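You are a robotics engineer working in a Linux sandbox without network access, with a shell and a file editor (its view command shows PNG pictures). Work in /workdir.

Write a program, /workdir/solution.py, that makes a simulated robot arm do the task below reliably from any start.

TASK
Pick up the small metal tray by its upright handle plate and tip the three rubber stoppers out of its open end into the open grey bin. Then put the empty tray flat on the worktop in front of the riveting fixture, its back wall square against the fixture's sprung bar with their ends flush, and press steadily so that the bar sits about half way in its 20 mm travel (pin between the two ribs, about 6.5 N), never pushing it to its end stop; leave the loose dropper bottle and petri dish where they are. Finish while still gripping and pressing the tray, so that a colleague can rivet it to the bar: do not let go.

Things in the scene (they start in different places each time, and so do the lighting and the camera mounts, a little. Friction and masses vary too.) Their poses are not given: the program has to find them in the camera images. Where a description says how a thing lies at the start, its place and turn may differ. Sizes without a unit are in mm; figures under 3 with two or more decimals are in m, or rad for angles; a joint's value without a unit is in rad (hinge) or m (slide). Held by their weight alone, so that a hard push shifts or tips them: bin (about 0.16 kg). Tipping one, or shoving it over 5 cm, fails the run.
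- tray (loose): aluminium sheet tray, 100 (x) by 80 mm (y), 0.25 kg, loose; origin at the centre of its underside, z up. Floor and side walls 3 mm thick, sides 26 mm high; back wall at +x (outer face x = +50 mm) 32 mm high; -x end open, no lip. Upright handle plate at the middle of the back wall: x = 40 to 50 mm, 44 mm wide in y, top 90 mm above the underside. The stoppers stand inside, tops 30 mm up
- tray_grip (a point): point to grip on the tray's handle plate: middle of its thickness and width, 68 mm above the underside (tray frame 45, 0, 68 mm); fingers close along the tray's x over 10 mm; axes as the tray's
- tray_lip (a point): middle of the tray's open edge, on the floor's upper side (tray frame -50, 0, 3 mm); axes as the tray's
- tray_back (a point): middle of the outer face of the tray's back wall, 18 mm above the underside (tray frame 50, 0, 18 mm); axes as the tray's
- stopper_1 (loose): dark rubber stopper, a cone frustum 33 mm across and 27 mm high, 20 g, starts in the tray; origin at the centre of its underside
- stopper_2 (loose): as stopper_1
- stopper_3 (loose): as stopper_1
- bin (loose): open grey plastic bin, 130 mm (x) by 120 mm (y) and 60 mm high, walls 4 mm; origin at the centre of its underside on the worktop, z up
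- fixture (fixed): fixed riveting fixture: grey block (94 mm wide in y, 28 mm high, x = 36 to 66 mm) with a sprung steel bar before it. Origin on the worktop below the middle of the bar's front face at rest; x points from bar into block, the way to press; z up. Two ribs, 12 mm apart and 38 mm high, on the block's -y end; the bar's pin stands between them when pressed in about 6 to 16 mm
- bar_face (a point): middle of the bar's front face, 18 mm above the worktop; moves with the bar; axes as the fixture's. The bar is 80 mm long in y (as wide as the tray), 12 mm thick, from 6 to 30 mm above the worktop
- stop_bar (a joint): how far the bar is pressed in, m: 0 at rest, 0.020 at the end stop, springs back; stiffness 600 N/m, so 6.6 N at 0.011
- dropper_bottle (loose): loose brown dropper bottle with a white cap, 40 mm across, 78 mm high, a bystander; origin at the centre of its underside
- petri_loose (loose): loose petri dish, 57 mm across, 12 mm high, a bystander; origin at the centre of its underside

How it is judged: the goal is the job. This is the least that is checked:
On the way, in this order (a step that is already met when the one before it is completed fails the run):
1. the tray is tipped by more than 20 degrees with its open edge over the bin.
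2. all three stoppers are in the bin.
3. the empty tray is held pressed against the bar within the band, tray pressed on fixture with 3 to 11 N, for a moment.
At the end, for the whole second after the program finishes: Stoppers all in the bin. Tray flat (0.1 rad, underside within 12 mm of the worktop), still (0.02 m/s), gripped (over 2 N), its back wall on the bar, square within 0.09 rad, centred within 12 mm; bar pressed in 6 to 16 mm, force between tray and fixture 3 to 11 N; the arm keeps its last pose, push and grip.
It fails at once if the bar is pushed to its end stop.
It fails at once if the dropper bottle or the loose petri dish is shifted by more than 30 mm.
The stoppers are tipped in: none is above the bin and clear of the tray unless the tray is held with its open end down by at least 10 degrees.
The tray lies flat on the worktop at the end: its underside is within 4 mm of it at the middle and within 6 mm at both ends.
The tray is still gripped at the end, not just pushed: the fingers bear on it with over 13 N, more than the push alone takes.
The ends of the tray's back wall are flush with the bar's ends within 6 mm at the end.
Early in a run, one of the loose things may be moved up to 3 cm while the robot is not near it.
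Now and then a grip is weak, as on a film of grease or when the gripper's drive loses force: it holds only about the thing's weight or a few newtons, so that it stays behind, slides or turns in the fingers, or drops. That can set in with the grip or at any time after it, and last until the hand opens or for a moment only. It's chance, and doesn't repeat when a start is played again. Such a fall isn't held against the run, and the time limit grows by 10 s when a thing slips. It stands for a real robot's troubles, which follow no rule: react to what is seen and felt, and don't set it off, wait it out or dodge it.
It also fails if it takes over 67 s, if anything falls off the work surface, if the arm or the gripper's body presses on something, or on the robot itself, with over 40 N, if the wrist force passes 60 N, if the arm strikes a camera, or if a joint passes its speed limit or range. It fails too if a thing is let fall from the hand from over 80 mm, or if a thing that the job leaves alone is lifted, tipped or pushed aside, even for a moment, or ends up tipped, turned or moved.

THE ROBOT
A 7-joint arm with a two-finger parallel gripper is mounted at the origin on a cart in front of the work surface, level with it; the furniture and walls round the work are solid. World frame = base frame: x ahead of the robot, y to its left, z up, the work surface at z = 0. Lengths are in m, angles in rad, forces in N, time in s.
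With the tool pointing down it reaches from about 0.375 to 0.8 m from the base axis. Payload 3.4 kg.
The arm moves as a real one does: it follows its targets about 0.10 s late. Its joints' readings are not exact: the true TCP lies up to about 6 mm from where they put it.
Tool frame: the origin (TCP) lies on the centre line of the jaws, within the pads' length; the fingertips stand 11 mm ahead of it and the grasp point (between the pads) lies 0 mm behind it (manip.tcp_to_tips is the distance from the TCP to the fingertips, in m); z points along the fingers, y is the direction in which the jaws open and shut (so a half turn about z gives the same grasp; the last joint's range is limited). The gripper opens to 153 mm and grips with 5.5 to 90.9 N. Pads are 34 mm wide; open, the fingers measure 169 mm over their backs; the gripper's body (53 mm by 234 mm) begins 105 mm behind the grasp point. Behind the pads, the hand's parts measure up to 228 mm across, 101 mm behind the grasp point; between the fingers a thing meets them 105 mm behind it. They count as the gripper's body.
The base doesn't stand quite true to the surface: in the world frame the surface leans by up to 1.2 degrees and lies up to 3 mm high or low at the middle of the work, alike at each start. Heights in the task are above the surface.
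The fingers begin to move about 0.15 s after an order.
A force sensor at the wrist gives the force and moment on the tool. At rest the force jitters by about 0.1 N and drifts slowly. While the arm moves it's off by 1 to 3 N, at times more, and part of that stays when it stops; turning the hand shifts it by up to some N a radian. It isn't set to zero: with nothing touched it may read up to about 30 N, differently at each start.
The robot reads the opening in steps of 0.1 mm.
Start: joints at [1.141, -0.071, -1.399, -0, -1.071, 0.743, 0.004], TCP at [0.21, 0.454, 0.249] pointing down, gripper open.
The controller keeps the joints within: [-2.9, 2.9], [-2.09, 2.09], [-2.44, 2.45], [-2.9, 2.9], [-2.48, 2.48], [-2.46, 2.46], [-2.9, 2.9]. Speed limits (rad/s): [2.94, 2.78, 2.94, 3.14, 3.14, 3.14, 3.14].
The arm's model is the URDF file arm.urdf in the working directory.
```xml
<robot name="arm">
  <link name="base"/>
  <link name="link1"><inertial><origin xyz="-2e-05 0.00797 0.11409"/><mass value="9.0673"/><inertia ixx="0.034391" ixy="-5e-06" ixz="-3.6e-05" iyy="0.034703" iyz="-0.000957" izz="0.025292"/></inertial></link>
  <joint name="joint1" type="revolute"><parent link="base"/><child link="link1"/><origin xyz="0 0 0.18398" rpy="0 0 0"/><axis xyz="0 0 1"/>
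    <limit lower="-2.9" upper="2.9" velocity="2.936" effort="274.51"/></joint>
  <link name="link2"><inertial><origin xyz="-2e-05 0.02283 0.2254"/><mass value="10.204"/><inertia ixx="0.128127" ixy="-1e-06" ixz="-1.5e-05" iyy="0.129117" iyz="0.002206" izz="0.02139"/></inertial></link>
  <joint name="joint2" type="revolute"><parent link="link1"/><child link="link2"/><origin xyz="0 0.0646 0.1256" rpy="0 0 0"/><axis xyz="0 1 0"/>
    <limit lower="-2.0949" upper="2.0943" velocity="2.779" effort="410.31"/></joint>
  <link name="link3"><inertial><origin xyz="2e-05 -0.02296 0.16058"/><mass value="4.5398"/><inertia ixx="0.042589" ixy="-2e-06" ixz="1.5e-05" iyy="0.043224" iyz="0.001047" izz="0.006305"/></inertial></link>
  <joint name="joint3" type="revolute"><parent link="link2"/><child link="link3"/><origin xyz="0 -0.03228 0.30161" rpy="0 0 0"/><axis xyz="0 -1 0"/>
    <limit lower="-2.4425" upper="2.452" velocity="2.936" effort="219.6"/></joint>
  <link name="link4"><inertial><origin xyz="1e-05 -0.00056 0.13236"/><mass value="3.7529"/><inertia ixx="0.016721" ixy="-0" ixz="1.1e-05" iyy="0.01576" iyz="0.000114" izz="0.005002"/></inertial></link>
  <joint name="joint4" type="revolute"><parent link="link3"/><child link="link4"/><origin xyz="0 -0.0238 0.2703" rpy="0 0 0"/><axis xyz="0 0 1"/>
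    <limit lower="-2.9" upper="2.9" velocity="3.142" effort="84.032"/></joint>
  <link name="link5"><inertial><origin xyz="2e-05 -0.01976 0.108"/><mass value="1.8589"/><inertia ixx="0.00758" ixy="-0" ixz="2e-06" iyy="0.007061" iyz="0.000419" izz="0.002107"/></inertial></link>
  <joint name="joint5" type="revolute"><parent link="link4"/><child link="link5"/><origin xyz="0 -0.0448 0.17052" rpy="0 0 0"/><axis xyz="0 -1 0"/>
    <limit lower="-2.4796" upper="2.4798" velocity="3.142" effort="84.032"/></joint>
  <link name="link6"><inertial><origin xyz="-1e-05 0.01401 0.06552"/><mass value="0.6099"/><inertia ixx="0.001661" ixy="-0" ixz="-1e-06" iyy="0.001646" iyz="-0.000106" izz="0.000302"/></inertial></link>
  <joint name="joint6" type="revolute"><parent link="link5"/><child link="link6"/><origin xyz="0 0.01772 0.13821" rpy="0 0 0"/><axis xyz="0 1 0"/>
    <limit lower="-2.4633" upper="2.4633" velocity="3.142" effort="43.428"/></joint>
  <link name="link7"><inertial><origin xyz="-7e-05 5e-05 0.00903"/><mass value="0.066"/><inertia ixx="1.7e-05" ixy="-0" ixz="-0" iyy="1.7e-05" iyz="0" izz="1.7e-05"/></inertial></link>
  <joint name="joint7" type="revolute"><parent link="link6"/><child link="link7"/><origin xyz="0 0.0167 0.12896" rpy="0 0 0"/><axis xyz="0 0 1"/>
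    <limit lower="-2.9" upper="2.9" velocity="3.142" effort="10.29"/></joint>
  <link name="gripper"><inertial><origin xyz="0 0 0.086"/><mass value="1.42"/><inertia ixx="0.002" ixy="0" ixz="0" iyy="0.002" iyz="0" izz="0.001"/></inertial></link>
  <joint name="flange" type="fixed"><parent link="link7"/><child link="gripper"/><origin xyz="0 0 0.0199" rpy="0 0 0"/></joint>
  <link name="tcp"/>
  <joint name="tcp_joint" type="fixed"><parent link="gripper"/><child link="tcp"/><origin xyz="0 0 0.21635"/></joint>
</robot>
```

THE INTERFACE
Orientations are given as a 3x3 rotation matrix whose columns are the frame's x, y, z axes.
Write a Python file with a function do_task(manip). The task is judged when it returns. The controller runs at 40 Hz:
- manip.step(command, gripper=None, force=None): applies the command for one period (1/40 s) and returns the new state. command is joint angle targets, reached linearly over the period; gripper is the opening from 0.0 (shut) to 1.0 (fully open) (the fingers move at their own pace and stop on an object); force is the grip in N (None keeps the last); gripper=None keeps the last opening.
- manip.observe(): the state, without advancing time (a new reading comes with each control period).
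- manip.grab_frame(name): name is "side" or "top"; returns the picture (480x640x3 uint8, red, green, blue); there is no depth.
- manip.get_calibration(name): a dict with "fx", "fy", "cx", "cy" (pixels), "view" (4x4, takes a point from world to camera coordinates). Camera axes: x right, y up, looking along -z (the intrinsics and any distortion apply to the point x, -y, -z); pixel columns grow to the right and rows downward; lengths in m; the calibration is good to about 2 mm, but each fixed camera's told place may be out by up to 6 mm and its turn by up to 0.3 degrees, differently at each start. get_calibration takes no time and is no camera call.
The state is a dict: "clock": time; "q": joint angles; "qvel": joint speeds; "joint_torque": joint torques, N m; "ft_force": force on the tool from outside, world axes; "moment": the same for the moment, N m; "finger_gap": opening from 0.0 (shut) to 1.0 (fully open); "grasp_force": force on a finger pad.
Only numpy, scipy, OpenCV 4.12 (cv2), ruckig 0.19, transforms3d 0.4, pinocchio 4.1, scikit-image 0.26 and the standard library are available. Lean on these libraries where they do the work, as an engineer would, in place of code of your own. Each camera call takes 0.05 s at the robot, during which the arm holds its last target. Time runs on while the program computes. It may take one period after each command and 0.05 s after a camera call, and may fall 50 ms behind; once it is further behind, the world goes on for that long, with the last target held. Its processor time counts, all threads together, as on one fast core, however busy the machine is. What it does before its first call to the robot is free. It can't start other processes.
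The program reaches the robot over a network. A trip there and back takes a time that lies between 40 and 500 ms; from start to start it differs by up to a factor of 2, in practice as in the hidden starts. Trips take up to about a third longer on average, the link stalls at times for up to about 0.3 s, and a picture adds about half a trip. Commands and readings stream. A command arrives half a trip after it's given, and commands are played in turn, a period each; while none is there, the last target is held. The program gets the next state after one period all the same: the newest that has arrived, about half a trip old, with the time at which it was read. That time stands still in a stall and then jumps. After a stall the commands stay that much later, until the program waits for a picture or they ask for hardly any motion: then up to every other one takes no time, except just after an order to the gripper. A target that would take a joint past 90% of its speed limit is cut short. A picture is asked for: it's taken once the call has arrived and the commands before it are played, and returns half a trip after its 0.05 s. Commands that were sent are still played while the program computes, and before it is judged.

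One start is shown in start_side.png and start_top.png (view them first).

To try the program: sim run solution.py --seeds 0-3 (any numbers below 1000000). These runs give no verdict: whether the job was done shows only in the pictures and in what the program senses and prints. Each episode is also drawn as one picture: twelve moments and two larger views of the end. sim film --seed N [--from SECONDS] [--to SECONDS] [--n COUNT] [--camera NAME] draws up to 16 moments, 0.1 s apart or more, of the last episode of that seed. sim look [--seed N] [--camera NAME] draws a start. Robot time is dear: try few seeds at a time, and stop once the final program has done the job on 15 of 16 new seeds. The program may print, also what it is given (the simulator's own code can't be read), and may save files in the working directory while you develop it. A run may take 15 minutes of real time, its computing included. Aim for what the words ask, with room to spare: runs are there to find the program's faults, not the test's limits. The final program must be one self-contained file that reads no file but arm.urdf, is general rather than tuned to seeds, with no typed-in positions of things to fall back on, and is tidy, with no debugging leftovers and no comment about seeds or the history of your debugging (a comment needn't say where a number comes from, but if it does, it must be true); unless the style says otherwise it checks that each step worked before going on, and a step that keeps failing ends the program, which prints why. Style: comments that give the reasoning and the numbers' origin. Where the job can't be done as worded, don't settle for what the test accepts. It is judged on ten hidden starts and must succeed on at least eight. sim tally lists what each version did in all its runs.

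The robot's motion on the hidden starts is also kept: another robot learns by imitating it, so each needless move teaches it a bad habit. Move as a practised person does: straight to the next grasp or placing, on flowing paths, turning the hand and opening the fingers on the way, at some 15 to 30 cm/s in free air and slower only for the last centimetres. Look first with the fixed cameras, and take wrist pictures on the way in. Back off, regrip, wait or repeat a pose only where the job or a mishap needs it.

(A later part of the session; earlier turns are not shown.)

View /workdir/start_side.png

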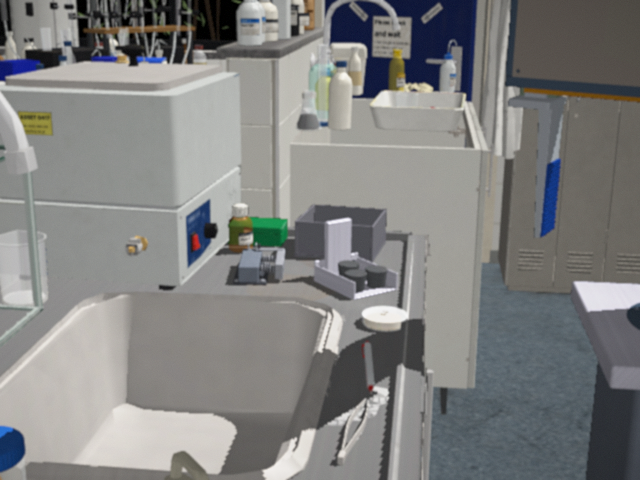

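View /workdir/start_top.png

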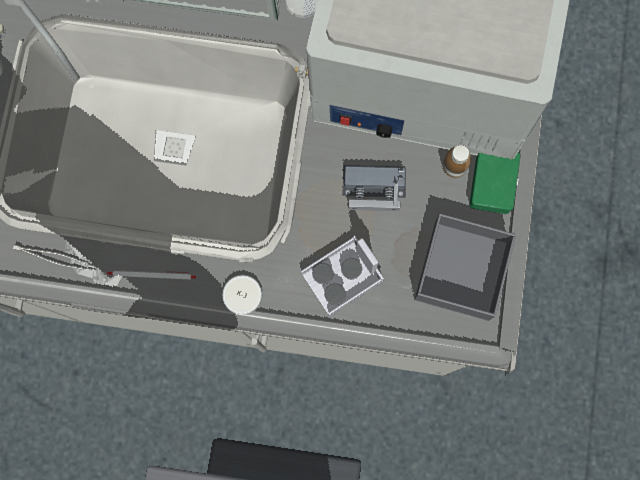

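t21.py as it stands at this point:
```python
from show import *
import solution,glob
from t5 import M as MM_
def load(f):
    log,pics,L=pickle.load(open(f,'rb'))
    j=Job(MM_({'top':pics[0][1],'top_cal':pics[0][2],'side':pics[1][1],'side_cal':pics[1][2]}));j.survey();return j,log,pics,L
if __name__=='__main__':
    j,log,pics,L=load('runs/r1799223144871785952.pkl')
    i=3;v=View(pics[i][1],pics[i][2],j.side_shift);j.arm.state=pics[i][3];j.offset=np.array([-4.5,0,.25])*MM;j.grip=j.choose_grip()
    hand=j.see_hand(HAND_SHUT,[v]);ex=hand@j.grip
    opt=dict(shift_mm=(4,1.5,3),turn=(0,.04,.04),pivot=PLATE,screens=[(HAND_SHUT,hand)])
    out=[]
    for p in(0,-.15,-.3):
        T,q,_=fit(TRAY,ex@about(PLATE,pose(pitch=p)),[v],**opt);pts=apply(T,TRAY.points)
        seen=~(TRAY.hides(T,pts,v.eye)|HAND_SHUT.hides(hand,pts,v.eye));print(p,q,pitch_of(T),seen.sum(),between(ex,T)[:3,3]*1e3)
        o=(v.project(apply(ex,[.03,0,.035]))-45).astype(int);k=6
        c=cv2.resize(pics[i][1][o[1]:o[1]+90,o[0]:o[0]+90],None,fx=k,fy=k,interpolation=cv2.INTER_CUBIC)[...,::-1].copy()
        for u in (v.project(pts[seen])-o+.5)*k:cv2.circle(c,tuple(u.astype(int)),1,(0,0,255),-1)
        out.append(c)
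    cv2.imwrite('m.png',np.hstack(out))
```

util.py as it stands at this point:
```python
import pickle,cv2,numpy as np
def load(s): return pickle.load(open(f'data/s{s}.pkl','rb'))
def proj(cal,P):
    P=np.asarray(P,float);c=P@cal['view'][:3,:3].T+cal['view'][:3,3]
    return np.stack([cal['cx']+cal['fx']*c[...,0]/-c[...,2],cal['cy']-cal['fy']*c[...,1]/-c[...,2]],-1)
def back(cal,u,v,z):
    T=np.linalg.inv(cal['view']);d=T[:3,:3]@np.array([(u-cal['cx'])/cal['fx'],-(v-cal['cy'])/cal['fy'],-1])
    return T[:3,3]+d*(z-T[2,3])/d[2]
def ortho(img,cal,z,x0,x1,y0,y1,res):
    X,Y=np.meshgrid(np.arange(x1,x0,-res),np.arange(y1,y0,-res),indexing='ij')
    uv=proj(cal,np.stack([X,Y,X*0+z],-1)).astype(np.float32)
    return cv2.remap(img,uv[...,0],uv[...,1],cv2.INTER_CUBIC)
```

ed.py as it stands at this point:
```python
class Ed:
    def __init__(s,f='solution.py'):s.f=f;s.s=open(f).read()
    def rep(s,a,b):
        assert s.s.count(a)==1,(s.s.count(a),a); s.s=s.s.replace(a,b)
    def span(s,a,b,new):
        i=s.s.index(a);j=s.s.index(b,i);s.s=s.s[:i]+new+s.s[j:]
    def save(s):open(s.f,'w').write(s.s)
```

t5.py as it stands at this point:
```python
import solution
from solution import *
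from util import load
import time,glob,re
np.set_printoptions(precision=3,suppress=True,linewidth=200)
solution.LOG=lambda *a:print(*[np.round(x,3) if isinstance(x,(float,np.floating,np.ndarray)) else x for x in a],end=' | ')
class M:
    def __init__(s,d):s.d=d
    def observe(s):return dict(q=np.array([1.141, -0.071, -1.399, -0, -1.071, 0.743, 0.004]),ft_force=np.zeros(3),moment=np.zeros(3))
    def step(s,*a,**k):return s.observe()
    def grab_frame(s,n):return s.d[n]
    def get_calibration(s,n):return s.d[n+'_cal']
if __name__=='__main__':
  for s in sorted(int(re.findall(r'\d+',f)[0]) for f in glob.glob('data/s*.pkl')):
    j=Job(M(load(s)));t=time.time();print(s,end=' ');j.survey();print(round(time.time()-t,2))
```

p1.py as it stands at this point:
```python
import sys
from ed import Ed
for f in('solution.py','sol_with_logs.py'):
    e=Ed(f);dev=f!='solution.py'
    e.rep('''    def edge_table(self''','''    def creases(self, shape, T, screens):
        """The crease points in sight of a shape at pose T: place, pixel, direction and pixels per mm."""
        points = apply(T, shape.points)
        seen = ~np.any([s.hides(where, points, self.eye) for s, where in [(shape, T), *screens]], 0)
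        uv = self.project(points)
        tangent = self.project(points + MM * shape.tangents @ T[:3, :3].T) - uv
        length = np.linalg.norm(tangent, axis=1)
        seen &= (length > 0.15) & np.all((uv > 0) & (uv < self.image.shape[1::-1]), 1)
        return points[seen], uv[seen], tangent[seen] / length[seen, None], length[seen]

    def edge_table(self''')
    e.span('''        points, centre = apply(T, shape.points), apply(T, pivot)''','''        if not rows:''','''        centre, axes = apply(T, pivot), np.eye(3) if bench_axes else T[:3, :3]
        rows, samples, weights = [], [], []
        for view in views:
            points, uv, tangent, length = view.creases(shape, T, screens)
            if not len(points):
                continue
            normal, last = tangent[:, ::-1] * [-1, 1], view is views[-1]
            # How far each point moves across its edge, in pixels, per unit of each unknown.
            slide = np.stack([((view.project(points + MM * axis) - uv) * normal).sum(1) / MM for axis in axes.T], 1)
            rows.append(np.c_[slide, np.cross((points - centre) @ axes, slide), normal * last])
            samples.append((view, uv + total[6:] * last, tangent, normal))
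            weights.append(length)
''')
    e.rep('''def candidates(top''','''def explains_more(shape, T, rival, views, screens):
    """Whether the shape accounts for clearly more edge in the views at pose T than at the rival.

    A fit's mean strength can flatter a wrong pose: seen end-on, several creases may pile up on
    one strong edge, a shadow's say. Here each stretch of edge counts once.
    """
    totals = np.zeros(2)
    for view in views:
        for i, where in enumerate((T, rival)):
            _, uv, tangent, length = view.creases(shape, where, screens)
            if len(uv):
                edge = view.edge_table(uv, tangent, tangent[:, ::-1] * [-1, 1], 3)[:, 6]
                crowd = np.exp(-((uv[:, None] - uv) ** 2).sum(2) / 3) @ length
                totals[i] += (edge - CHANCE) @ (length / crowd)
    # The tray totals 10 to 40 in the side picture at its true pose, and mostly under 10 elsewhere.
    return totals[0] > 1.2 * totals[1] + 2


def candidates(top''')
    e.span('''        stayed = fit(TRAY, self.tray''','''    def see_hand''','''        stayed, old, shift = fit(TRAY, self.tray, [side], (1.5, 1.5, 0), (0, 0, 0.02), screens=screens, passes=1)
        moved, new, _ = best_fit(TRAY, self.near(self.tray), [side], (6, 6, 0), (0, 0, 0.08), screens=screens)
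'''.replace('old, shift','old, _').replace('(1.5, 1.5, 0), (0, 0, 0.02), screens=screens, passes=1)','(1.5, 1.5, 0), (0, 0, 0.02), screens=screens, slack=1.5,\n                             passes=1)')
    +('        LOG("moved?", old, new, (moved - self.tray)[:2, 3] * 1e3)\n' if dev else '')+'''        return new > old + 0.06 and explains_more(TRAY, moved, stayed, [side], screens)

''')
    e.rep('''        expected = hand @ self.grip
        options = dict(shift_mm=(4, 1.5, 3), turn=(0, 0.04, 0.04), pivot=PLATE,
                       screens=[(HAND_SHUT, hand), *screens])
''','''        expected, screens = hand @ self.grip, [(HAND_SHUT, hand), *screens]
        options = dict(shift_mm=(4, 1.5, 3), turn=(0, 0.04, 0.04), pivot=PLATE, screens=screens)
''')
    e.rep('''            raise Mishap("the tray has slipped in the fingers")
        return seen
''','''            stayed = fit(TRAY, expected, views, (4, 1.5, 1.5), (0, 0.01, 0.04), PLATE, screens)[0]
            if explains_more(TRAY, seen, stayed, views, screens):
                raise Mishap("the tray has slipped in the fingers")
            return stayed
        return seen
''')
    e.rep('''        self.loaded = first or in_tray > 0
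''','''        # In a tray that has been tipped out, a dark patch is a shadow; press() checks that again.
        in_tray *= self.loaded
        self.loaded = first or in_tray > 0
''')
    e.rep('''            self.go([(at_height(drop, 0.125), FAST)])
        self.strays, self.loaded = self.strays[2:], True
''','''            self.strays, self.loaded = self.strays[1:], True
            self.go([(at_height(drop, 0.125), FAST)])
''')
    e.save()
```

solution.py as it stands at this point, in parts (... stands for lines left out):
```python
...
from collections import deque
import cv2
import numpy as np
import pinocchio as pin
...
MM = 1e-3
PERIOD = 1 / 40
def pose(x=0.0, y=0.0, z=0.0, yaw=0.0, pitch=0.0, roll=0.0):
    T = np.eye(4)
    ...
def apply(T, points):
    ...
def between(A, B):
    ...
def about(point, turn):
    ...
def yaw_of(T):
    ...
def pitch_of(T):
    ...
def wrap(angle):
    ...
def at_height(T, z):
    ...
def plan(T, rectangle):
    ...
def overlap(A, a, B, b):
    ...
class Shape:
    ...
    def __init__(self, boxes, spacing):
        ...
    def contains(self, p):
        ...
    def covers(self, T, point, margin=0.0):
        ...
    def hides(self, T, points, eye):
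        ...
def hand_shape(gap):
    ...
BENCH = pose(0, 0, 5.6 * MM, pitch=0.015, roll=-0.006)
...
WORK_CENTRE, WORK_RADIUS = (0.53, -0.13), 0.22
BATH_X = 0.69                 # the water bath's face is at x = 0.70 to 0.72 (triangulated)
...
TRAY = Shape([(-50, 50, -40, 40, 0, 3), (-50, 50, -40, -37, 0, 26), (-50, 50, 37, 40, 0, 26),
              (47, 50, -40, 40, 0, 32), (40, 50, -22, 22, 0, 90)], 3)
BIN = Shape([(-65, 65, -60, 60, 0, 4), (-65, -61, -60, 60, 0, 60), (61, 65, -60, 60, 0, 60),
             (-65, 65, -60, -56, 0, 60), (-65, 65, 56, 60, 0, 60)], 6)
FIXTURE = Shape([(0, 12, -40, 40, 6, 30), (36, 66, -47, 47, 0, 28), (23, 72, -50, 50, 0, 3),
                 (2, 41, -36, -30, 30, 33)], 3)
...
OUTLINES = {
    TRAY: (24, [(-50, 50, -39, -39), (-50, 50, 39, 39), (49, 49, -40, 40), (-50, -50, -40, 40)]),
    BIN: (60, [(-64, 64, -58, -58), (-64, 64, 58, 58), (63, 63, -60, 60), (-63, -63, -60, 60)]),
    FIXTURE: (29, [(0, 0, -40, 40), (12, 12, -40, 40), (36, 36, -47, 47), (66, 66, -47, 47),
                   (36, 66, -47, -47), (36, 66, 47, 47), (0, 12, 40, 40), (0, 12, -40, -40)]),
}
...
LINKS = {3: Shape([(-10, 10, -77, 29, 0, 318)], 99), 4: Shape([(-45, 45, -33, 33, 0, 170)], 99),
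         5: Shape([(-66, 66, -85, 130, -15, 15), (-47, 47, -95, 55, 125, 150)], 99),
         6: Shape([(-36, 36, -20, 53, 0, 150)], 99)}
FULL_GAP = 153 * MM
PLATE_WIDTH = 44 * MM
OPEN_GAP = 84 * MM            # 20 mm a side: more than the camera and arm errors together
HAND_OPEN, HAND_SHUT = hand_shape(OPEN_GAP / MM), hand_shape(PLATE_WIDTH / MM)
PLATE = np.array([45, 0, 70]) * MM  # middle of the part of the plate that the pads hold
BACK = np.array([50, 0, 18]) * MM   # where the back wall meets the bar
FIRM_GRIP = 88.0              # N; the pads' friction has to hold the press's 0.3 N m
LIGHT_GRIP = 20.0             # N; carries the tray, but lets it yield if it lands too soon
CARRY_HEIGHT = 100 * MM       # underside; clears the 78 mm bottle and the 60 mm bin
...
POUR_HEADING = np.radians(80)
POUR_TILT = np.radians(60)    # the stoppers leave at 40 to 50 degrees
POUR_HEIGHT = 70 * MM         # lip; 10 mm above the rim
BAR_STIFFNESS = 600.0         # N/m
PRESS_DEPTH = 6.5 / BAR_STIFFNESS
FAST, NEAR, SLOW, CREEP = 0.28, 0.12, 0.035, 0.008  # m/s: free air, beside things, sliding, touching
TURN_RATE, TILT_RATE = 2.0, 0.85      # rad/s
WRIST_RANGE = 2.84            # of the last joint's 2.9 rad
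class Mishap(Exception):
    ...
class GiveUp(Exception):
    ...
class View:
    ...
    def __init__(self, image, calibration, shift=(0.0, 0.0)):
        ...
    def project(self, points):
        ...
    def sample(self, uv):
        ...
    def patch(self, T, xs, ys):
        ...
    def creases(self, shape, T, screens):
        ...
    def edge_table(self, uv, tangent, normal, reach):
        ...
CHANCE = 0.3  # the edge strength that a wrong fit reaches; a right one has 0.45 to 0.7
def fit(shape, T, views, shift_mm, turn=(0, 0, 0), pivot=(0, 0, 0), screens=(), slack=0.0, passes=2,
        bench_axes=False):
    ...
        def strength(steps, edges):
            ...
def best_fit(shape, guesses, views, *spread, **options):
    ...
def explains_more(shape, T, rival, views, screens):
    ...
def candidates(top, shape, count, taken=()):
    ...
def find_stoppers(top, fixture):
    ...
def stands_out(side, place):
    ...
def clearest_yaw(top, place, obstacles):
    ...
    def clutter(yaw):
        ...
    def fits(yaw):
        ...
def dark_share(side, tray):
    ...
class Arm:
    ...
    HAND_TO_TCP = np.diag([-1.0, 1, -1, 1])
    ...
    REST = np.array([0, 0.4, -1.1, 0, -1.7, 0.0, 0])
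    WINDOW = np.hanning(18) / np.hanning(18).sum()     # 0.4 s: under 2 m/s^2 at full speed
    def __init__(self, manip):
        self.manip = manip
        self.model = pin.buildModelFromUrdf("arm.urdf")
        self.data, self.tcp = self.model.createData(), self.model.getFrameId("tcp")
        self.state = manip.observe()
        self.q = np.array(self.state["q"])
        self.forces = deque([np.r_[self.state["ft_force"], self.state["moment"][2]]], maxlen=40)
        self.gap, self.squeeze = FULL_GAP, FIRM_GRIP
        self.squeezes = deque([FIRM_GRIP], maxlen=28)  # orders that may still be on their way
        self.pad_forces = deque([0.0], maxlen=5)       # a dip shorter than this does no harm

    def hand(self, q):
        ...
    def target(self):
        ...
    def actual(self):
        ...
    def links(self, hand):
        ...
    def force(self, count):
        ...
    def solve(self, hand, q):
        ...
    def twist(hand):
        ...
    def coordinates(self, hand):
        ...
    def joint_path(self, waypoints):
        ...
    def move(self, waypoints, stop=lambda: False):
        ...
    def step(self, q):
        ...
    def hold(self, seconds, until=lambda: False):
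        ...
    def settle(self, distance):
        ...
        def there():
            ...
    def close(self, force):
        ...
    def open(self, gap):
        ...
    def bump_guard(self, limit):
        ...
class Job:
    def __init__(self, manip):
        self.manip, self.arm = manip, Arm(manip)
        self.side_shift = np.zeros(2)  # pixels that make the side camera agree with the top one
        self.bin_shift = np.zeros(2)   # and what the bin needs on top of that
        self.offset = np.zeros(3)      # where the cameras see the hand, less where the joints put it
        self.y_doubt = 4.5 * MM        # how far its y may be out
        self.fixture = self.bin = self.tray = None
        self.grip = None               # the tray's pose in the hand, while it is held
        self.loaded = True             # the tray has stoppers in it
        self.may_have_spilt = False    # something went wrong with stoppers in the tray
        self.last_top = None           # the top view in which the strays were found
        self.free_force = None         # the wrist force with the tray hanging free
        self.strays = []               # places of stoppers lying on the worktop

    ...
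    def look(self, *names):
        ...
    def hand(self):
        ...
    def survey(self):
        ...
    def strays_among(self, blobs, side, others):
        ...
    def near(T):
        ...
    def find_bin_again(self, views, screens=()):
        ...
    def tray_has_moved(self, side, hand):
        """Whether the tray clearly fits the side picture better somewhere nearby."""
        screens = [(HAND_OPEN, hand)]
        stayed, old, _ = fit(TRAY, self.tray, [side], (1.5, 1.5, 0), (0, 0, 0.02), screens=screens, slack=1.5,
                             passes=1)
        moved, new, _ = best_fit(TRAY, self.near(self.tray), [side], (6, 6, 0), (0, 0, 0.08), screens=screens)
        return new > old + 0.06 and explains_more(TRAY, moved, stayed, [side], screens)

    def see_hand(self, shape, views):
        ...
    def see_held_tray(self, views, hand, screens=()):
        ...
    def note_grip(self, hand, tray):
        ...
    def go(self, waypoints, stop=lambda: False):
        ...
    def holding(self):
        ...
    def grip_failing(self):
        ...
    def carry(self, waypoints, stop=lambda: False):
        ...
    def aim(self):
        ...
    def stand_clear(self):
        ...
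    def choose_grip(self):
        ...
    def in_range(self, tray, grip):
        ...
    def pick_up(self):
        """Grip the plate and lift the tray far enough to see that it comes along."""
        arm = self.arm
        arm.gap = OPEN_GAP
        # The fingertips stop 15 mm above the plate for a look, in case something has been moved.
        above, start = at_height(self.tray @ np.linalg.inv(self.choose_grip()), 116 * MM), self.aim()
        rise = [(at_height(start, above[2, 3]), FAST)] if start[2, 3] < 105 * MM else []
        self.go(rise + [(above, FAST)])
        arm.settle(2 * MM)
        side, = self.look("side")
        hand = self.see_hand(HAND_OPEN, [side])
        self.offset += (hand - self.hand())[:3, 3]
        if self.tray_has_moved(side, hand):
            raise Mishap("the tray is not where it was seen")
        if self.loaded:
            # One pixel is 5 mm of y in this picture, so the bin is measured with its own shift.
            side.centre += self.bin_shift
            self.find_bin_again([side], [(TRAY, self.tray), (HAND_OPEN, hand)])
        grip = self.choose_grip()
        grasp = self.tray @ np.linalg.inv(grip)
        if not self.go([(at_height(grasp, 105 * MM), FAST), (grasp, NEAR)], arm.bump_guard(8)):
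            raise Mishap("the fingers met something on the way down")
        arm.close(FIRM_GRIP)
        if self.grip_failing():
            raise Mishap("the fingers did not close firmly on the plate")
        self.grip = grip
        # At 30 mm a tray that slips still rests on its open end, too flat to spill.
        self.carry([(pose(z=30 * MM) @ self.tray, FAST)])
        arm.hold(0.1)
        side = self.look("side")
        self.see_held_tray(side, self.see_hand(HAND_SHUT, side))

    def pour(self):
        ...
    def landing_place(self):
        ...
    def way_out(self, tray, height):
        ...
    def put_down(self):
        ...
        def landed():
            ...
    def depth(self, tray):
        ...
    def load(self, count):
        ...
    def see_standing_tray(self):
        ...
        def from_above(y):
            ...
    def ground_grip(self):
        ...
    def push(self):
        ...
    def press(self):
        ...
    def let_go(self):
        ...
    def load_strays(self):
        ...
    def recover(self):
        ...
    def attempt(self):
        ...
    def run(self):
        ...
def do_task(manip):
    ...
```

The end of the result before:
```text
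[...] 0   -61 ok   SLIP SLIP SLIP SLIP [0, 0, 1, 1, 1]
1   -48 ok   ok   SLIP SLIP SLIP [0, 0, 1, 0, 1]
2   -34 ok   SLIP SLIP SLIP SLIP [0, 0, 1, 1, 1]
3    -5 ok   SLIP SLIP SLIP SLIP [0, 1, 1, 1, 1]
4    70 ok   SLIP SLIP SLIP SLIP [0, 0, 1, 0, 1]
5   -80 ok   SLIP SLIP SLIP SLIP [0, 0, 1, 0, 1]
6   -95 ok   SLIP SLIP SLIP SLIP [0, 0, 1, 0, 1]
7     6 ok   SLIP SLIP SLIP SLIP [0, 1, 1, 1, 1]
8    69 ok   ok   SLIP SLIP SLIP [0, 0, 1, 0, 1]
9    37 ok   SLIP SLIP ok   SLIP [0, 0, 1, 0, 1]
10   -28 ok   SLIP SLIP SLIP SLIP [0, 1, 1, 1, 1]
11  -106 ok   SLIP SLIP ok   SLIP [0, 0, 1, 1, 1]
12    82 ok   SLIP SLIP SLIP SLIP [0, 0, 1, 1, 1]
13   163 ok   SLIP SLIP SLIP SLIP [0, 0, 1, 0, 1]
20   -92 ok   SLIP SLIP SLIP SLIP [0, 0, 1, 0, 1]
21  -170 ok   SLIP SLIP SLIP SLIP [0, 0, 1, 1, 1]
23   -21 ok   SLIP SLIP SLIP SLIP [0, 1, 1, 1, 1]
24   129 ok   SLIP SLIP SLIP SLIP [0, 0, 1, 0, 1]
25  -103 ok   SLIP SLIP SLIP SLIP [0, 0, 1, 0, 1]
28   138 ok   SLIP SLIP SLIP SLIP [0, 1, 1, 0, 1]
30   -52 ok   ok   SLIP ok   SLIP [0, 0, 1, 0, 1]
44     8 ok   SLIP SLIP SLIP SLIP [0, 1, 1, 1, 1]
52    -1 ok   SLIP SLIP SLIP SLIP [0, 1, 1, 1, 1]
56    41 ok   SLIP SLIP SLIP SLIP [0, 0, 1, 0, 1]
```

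```bash
cd /workdir && cat > t26.py <<'E'
from t21 import *
from util import load as uload
import re
for s in sorted(int(re.findall(r'\d+',f)[0]) for f in glob.glob('data/s*.pkl')):
    d=uload(s);j=Job(MM_(d));j.survey();v=View(d['side'],d['side_cal'],j.side_shift);T=j.tray;r=[]
    for dx,dy in((0,0),(0,.015),(0,.025),(0,-.025)):
        j.tray=pose(dx,dy)@T;sc=[(HAND_OPEN,j.tray@pose(.045,0,.116))]
        a,old,sh=fit(TRAY,j.tray,[v],(1.5,1.5,0),(0,0,.02),screens=sc,slack=1.5,passes=1)
        b,old0,_=fit(TRAY,j.tray,[v],(1.5,1.5,0),(0,0,.02),screens=sc,passes=1)
        m,new,_=best_fit(TRAY,j.near(j.tray),[v],(6,6,0),(0,0,.08),screens=sc)
        r.append(f"{new-old:5.2f} {new-old0:5.2f} e{int(explains_more(TRAY,m,b,[v],sc))} dy{(m-j.tray)[1,3]*1e3:4.0f} |")
    print(f'{s:3} {np.degrees(yaw_of(T)):5.0f}',*r)
for f in sorted(glob.glob('runs/*.pkl')):
    L=pickle.load(open(f,'rb'))[2];print([(round(a[2]-a[1],2),np.round(a[3],0).tolist()) for a in L if a[0]=='moved?'])
E
OMP_NUM_THREADS=1 python t26.py
```

```text
  0   -61  0.01  0.01 e0 dy -10 |  0.06  0.12 e1 dy -14 |  0.07  0.27 e1 dy -24 | -0.01  0.10 e1 dy  15 |
  1   -48  0.02  0.01 e0 dy  -1 |  0.03  0.05 e1 dy -16 |  0.01  0.08 e1 dy -26 |  0.04  0.19 e1 dy  24 |
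  2   -34  0.01 -0.00 e0 dy   0 |  0.05  0.21 e1 dy -16 |  0.12  0.26 e1 dy -25 |  0.02  0.29 e1 dy  23 |
  3    -5 -0.00 -0.00 e0 dy   0 |  0.03  0.08 e1 dy -16 |  0.11  0.17 e1 dy -26 |  0.06  0.36 e1 dy  25 |
  4    70  0.00  0.00 e0 dy  -1 |  0.05  0.13 e1 dy -16 |  0.06  0.31 e1 dy -26 |  0.08  0.17 e1 dy  24 |
  5   -80  0.00 -0.00 e0 dy  -2 |  0.02  0.04 e1 dy -16 |  0.01  0.13 e1 dy -27 |  0.00  0.13 e1 dy  24 |
  6   -95  0.01  0.00 e0 dy  -5 |  0.03  0.12 e1 dy -10 |  0.06  0.17 e1 dy -21 |  0.02  0.09 e1 dy  19 |
  7     6  0.02  0.02 e0 dy   1 |  0.02  0.11 e1 dy -14 |  0.10  0.23 e1 dy -25 |  0.01  0.29 e1 dy  26 |
  8    69 -0.00 -0.00 e0 dy  -1 |  0.05  0.02 e1 dy -15 |  0.03  0.13 e1 dy -23 |  0.04  0.13 e1 dy  25 |
  9    37  0.01  0.01 e0 dy  -0 |  0.03  0.24 e1 dy -16 |  0.03  0.23 e1 dy -24 | -0.03  0.14 e1 dy  14 |
 10   -28  0.01  0.00 e0 dy  -1 |  0.04  0.10 e1 dy -15 |  0.15  0.27 e1 dy -25 |  0.02  0.28 e1 dy  24 |
 11  -106  0.00 -0.00 e0 dy   0 |  0.02  0.09 e1 dy -15 |  0.07  0.20 e1 dy -24 |  0.07  0.21 e1 dy  26 |
 12    82  0.02 -0.00 e0 dy  -0 |  0.04  0.18 e1 dy -15 |  0.08  0.28 e1 dy -25 |  0.07  0.16 e1 dy  24 |
 13   163  0.01  0.01 e0 dy   2 |  0.03  0.04 e0 dy -16 |  0.03  0.24 e1 dy -25 | -0.02  0.26 e1 dy  25 |
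 20   -92  0.01  0.01 e0 dy   0 |  0.04  0.08 e1 dy -16 |  0.06  0.17 e1 dy -24 |  0.07  0.12 e1 dy  26 |
 21  -170  0.01  0.01 e0 dy  -1 |  0.20  0.07 e0 dy -16 |  0.11  0.30 e1 dy -27 |  0.05  0.29 e1 dy  24 |
 23   -21  0.01  0.00 e0 dy  -1 |  0.04  0.17 e1 dy -15 |  0.13  0.29 e1 dy -25 |  0.05  0.30 e1 dy  25 |
 24   129  0.03  0.01 e0 dy   1 |  0.04  0.18 e1 dy -15 |  0.03  0.25 e1 dy -25 |  0.02  0.14 e1 dy  25 |
 25  -103  0.01  0.01 e0 dy  -0 |  0.05  0.08 e0 dy -14 |  0.04  0.22 e1 dy -25 |  0.03  0.14 e1 dy  25 |
 28   138  0.03  0.00 e0 dy   8 |  0.03  0.03 e1 dy  -7 |  0.03  0.22 e1 dy -18 |  0.00  0.24 e1 dy  31 |
 30   -52  0.01  0.01 e0 dy   9 |  0.01  0.03 e0 dy -16 |  0.02  0.11 e1 dy -16 |  0.02  0.19 e1 dy  24 |
 44     8  0.01 -0.01 e0 dy  -2 |  0.04  0.11 e1 dy -17 |  0.07  0.22 e1 dy -26 |  0.07  0.32 e1 dy  24 |
 52    -1  0.00  0.00 e0 dy  -0 |  0.01  0.20 e1 dy -14 |  0.16  0.27 e1 dy -25 |  0.14  0.40 e1 dy  25 |
 56    41 -0.00 -0.00 e0 dy  -0 |  0.02  0.16 e1 dy -16 |  0.03  0.24 e1 dy -25 |  0.01  0.25 e1 dy  24 |
[]
[]
[]
[]
[(-0.01, [0.0, 1.0])]
[(0.03, [2.0, -6.0])]
[(0.0, [1.0, -4.0])]
[(-0.0, [1.0, 1.0]), (0.01, [1.0, 1.0]), (0.01, [1.0, -3.0]), (-0.0, [1.0, 1.0])]
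[(-0.0, [1.0, 1.0]), (0.02, [3.0, 5.0])]
[(0.01, [0.0, -0.0]), (0.02, [1.0, -2.0]), (0.01, [0.0, -2.0])]
[(0.02, [3.0, 6.0])]
[(0.02, [-0.0, 0.0])]
[(0.01, [-0.0, 2.0]), (0.01, [-0.0, 1.0])]
[(0.03, [4.0, -9.0]), (0.03, [6.0, -7.0])]
[(0.01, [1.0, 2.0]), (0.0, [1.0, 3.0])]
[(0.0, [0.0, -1.0])]
[(0.01, [-1.0, 2.0])]
[(0.02, [1.0, -9.0])]
[(0.0, [-1.0, 4.0]), (0.0, [-1.0, 3.0])]
```

```bash
cd /workdir && cat > t27.py <<'E'
from t21 import *
for f in sorted(glob.glob('runs/*.pkl')):
    j,log,pics,L=load(f);v=View(pics[2][1],pics[2][2],j.side_shift);j.arm.state=pics[2][3];T=j.tray
    if abs(pics[2][3]['finger_gap']*153-84)>3 or pics[2][0]!='side':continue
    hand=j.see_hand(HAND_OPEN,[v]);sc=[(HAND_OPEN,hand)];r=[]
    for dx,dy in((0,0),(0,.015),(0,-.015),(0,.025),(0,-.025)):
        j.tray=pose(dx,dy)@T
        b,old0,_=fit(TRAY,j.tray,[v],(1.5,1.5,0),(0,0,.02),screens=sc,passes=1)
        m,new,_=best_fit(TRAY,j.near(j.tray),[v],(6,6,0),(0,0,.08),screens=sc)
        r.append(f"{new-old0:5.2f} e{int(explains_more(TRAY,m,b,[v],sc))} dy{(m-j.tray)[1,3]*1e3:4.0f} |")
    print(f[-10:],*r)
E
OMP_NUM_THREADS=1 python t27.py
```

```text
924243.pkl  0.02 e0 dy   3 |  0.07 e1 dy -11 |  0.09 e1 dy  19 |  0.17 e1 dy -21 |  0.09 e1 dy  29 |
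470208.pkl  0.05 e0 dy -11 |  0.26 e1 dy -26 |  0.01 e0 dy   5 |  0.32 e1 dy -35 |  0.17 e1 dy  14 |
296968.pkl -0.00 e0 dy   2 |  0.18 e1 dy -13 |  0.29 e1 dy  17 |  0.22 e1 dy -22 |  0.28 e1 dy  27 |
861366.pkl  0.04 e0 dy -10 |  0.23 e1 dy -24 |  0.02 e0 dy   6 |  0.33 e1 dy -35 |  0.17 e1 dy  15 |
853951.pkl -0.00 e0 dy   1 |  0.19 e1 dy -13 |  0.06 e1 dy  15 |  0.22 e1 dy -23 |  0.29 e1 dy  25 |
321058.pkl  0.03 e0 dy  -8 |  0.22 e1 dy -23 |  0.01 e0 dy   7 |  0.23 e1 dy -34 |  0.09 e1 dy  17 |
987682.pkl -0.01 e0 dy  -5 |  0.20 e1 dy -22 |  0.01 e0 dy   8 |  0.28 e1 dy -30 |  0.20 e1 dy  20 |
835784.pkl -0.00 e0 dy   2 |  0.12 e1 dy -12 |  0.18 e1 dy  18 |  0.25 e1 dy -22 |  0.19 e1 dy  27 |
362648.pkl -0.00 e0 dy   2 |  0.12 e1 dy -12 |  0.17 e1 dy  18 |  0.24 e1 dy -23 |  0.19 e1 dy  27 |
091189.pkl  0.01 e0 dy  -0 |  0.06 e0 dy -15 |  0.13 e1 dy  15 |  0.21 e1 dy -25 |  0.15 e1 dy  25 |
105586.pkl -0.01 e0 dy   6 |  0.04 e1 dy  -9 |  0.19 e1 dy  21 |  0.20 e1 dy -19 |  0.22 e1 dy  25 |
335480.pkl  0.02 e0 dy   0 |  0.05 e0 dy -15 |  0.11 e1 dy  16 |  0.20 e1 dy -26 |  0.16 e1 dy  25 |
701049.pkl  0.00 e0 dy   2 |  0.01 e0 dy -14 |  0.13 e1 dy  16 |  0.09 e1 dy -24 |  0.22 e1 dy  26 |
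862199.pkl  0.01 e0 dy  -9 |  0.15 e1 dy -16 |  0.01 e1 dy  15 |  0.22 e1 dy -25 |  0.15 e1 dy  24 |
519197.pkl  0.01 e0 dy   2 |  0.06 e1 dy -14 |  0.20 e1 dy  18 |  0.23 e1 dy -23 |  0.24 e1 dy  27 |
217781.pkl -0.01 e0 dy  -1 |  0.20 e1 dy -15 |  0.22 e1 dy  15 |  0.25 e1 dy -26 |  0.29 e1 dy  23 |
554552.pkl -0.00 e0 dy   2 |  0.09 e1 dy -14 |  0.13 e1 dy  17 |  0.21 e1 dy -23 |  0.28 e1 dy  25 |
889197.pkl  0.04 e0 dy  -9 |  0.27 e1 dy -23 |  0.01 e0 dy   6 |  0.34 e1 dy -33 |  0.22 e1 dy  16 |
785952.pkl  0.00 e0 dy   4 |  0.07 e0 dy -13 |  0.20 e1 dy  17 |  0.29 e1 dy -22 |  0.27 e1 dy  28 |
```

```bash
cd /workdir && cat > p2.py <<'E'
from ed import Ed
for f in('solution.py','sol_with_logs.py'):
    e=Ed(f)
    e.rep('''screens=screens, slack=1.5,
                             passes=1)''','screens=screens, passes=1)')
    e.rep('''        if self.tray_has_moved(side, hand):
''','''        # A thing is moved once at most; after that the survey's two pictures outrank this one.
        if not self.tray_was_moved and self.tray_has_moved(side, hand):
            self.tray_was_moved = True
''')
    e.rep('''        self.loaded = True             #''','''        self.tray_was_moved = False
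        self.loaded = True             #''')
    e.rep('deque([FIRM_GRIP], maxlen=28)','deque([FIRM_GRIP], maxlen=40)')
    e.save()
E
python p2.py; awk 'length>120{print FNR": "length}' solution.py; OMP_NUM_THREADS=1 python t5.py | cut -c1-60 | head -3; sim run solution.py --seeds 209,28
```

```text
0 0.48
1 0.44
2 0.43
seed 209: ran (16.22 s, 0.93 s of it while the program computed)
  peaks (forces smoothed over 0.04 s; joint_speed as a share of its limit): {'wrist_N': 16.6, 'joint_speed': 0.73}
  printed:
    Holding the tray on the bar: 10.2 mm in, 6.2 N, 0.5 mm from flush.
seed 28: ran (41.36 s, 1.92 s of it while the program computed)
  peaks (forces smoothed over 0.04 s; joint_speed as a share of its limit): {'wrist_N': 17.05, 'joint_speed': 0.68}
  printed:
    Trying again: the tray has slipped in the fingers.
    Holding the tray on the bar: 9.9 mm in, 6.3 N, -1.5 mm from flush.
seed 28 drawn, picture: /workdir/pics/film_57_28.png
seed 209 drawn, picture: /workdir/pics/film_57_209.png
2 run
```

View /workdir/pics/film_57_28.png

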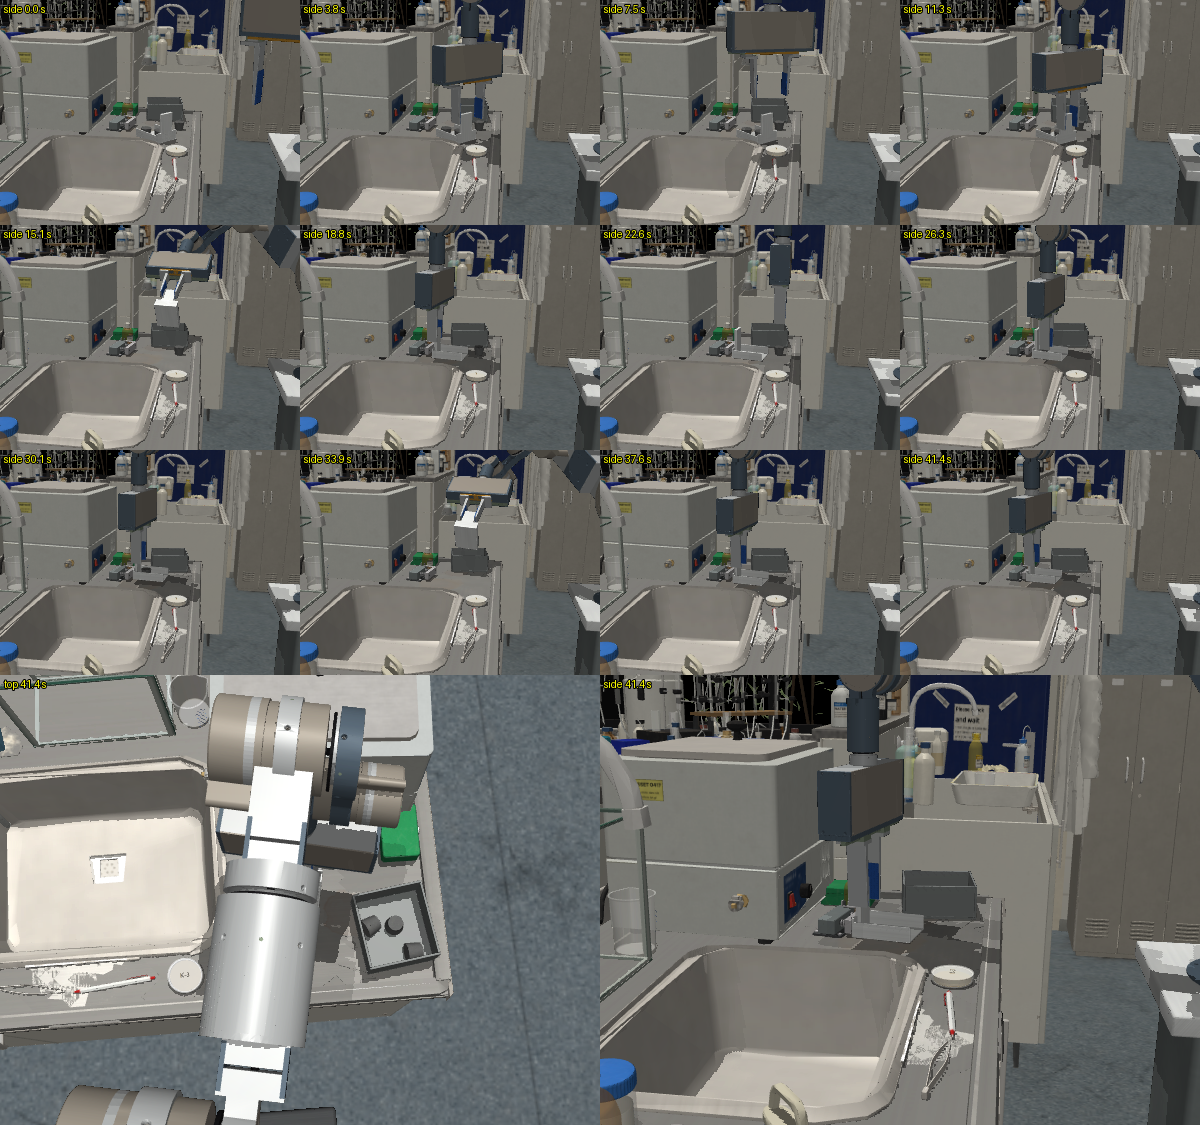

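```bash
cd /workdir && sim run solution.py --seeds 300-305 | tee o1.txt | grep -v drawn; cat > ends.py <<'E'
import sys,re,cv2,numpy as np
fs=re.findall(r'seed (\d+) drawn, picture: (\S+)',open(sys.argv[1]).read());out=[]
for s,f in fs:
    im=cv2.imread(f);top=im[675+130:675+360,150:480];side=im[675+140:675+340,600+170:600+420]
    c=np.hstack([cv2.resize(top,(459,320)),cv2.resize(side,(400,320))]);c=(255*(c/255)**.8).astype(np.uint8);cv2.putText(c,s,(5,25),0,.9,(0,255,255),2);out.append(c)
if len(out)%2:out.append(out[0]*0)
cv2.imwrite('m.png',np.vstack([np.hstack(out[i:i+2]) for i in range(0,len(out),2)]))
E
python ends.py o1.txt
```

View /workdir/m.png

```text
seed 300: ran (16.47 s, 1.02 s of it while the program computed)
  peaks (forces smoothed over 0.04 s; joint_speed as a share of its limit): {'wrist_N': 16.24, 'joint_speed': 0.71}
  printed:
    Holding the tray on the bar: 9.8 mm in, 6.4 N, -0.5 mm from flush.
seed 301: ran (15.98 s, 0.97 s of it while the program computed)
  peaks (forces smoothed over 0.04 s; joint_speed as a share of its limit): {'wrist_N': 6.82, 'joint_speed': 0.73}
  printed:
    Holding the tray on the bar: 9.7 mm in, 6.4 N, 0.8 mm from flush.
seed 302: ran (17.11 s, 1.02 s of it while the program computed)
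  peaks (forces smoothed over 0.04 s; joint_speed as a share of its limit): {'wrist_N': 16.63, 'joint_speed': 0.71}
  printed:
    Holding the tray on the bar: 10.0 mm in, 6.2 N, 0.4 mm from flush.
seed 303: ran (16.8 s, 0.98 s of it while the program computed)
  peaks (forces smoothed over 0.04 s; joint_speed as a share of its limit): {'wrist_N': 15.68, 'joint_speed': 0.67}
  printed:
    Holding the tray on the bar: 9.9 mm in, 6.5 N, -0.5 mm from flush.
seed 304: ran (30.44 s, 1.49 s of it while the program computed)
  peaks (forces smoothed over 0.04 s; joint_speed as a share of its limit): {'wrist_N': 13.62, 'joint_speed': 0.71}
  printed:
    Trying again: the grip is failing.
    Holding the tray on the bar: 9.1 mm in, 6.6 N, -0.7 mm from flush.
seed 305: ran (17.55 s, 0.92 s of it while the program computed)
  peaks (forces smoothed over 0.04 s; joint_speed as a share of its limit): {'wrist_N': 15.44, 'joint_speed': 0.67}
  printed:
    Holding the tray on the bar: 9.5 mm in, 6.0 N, 0.0 mm from flush.
6 run
```

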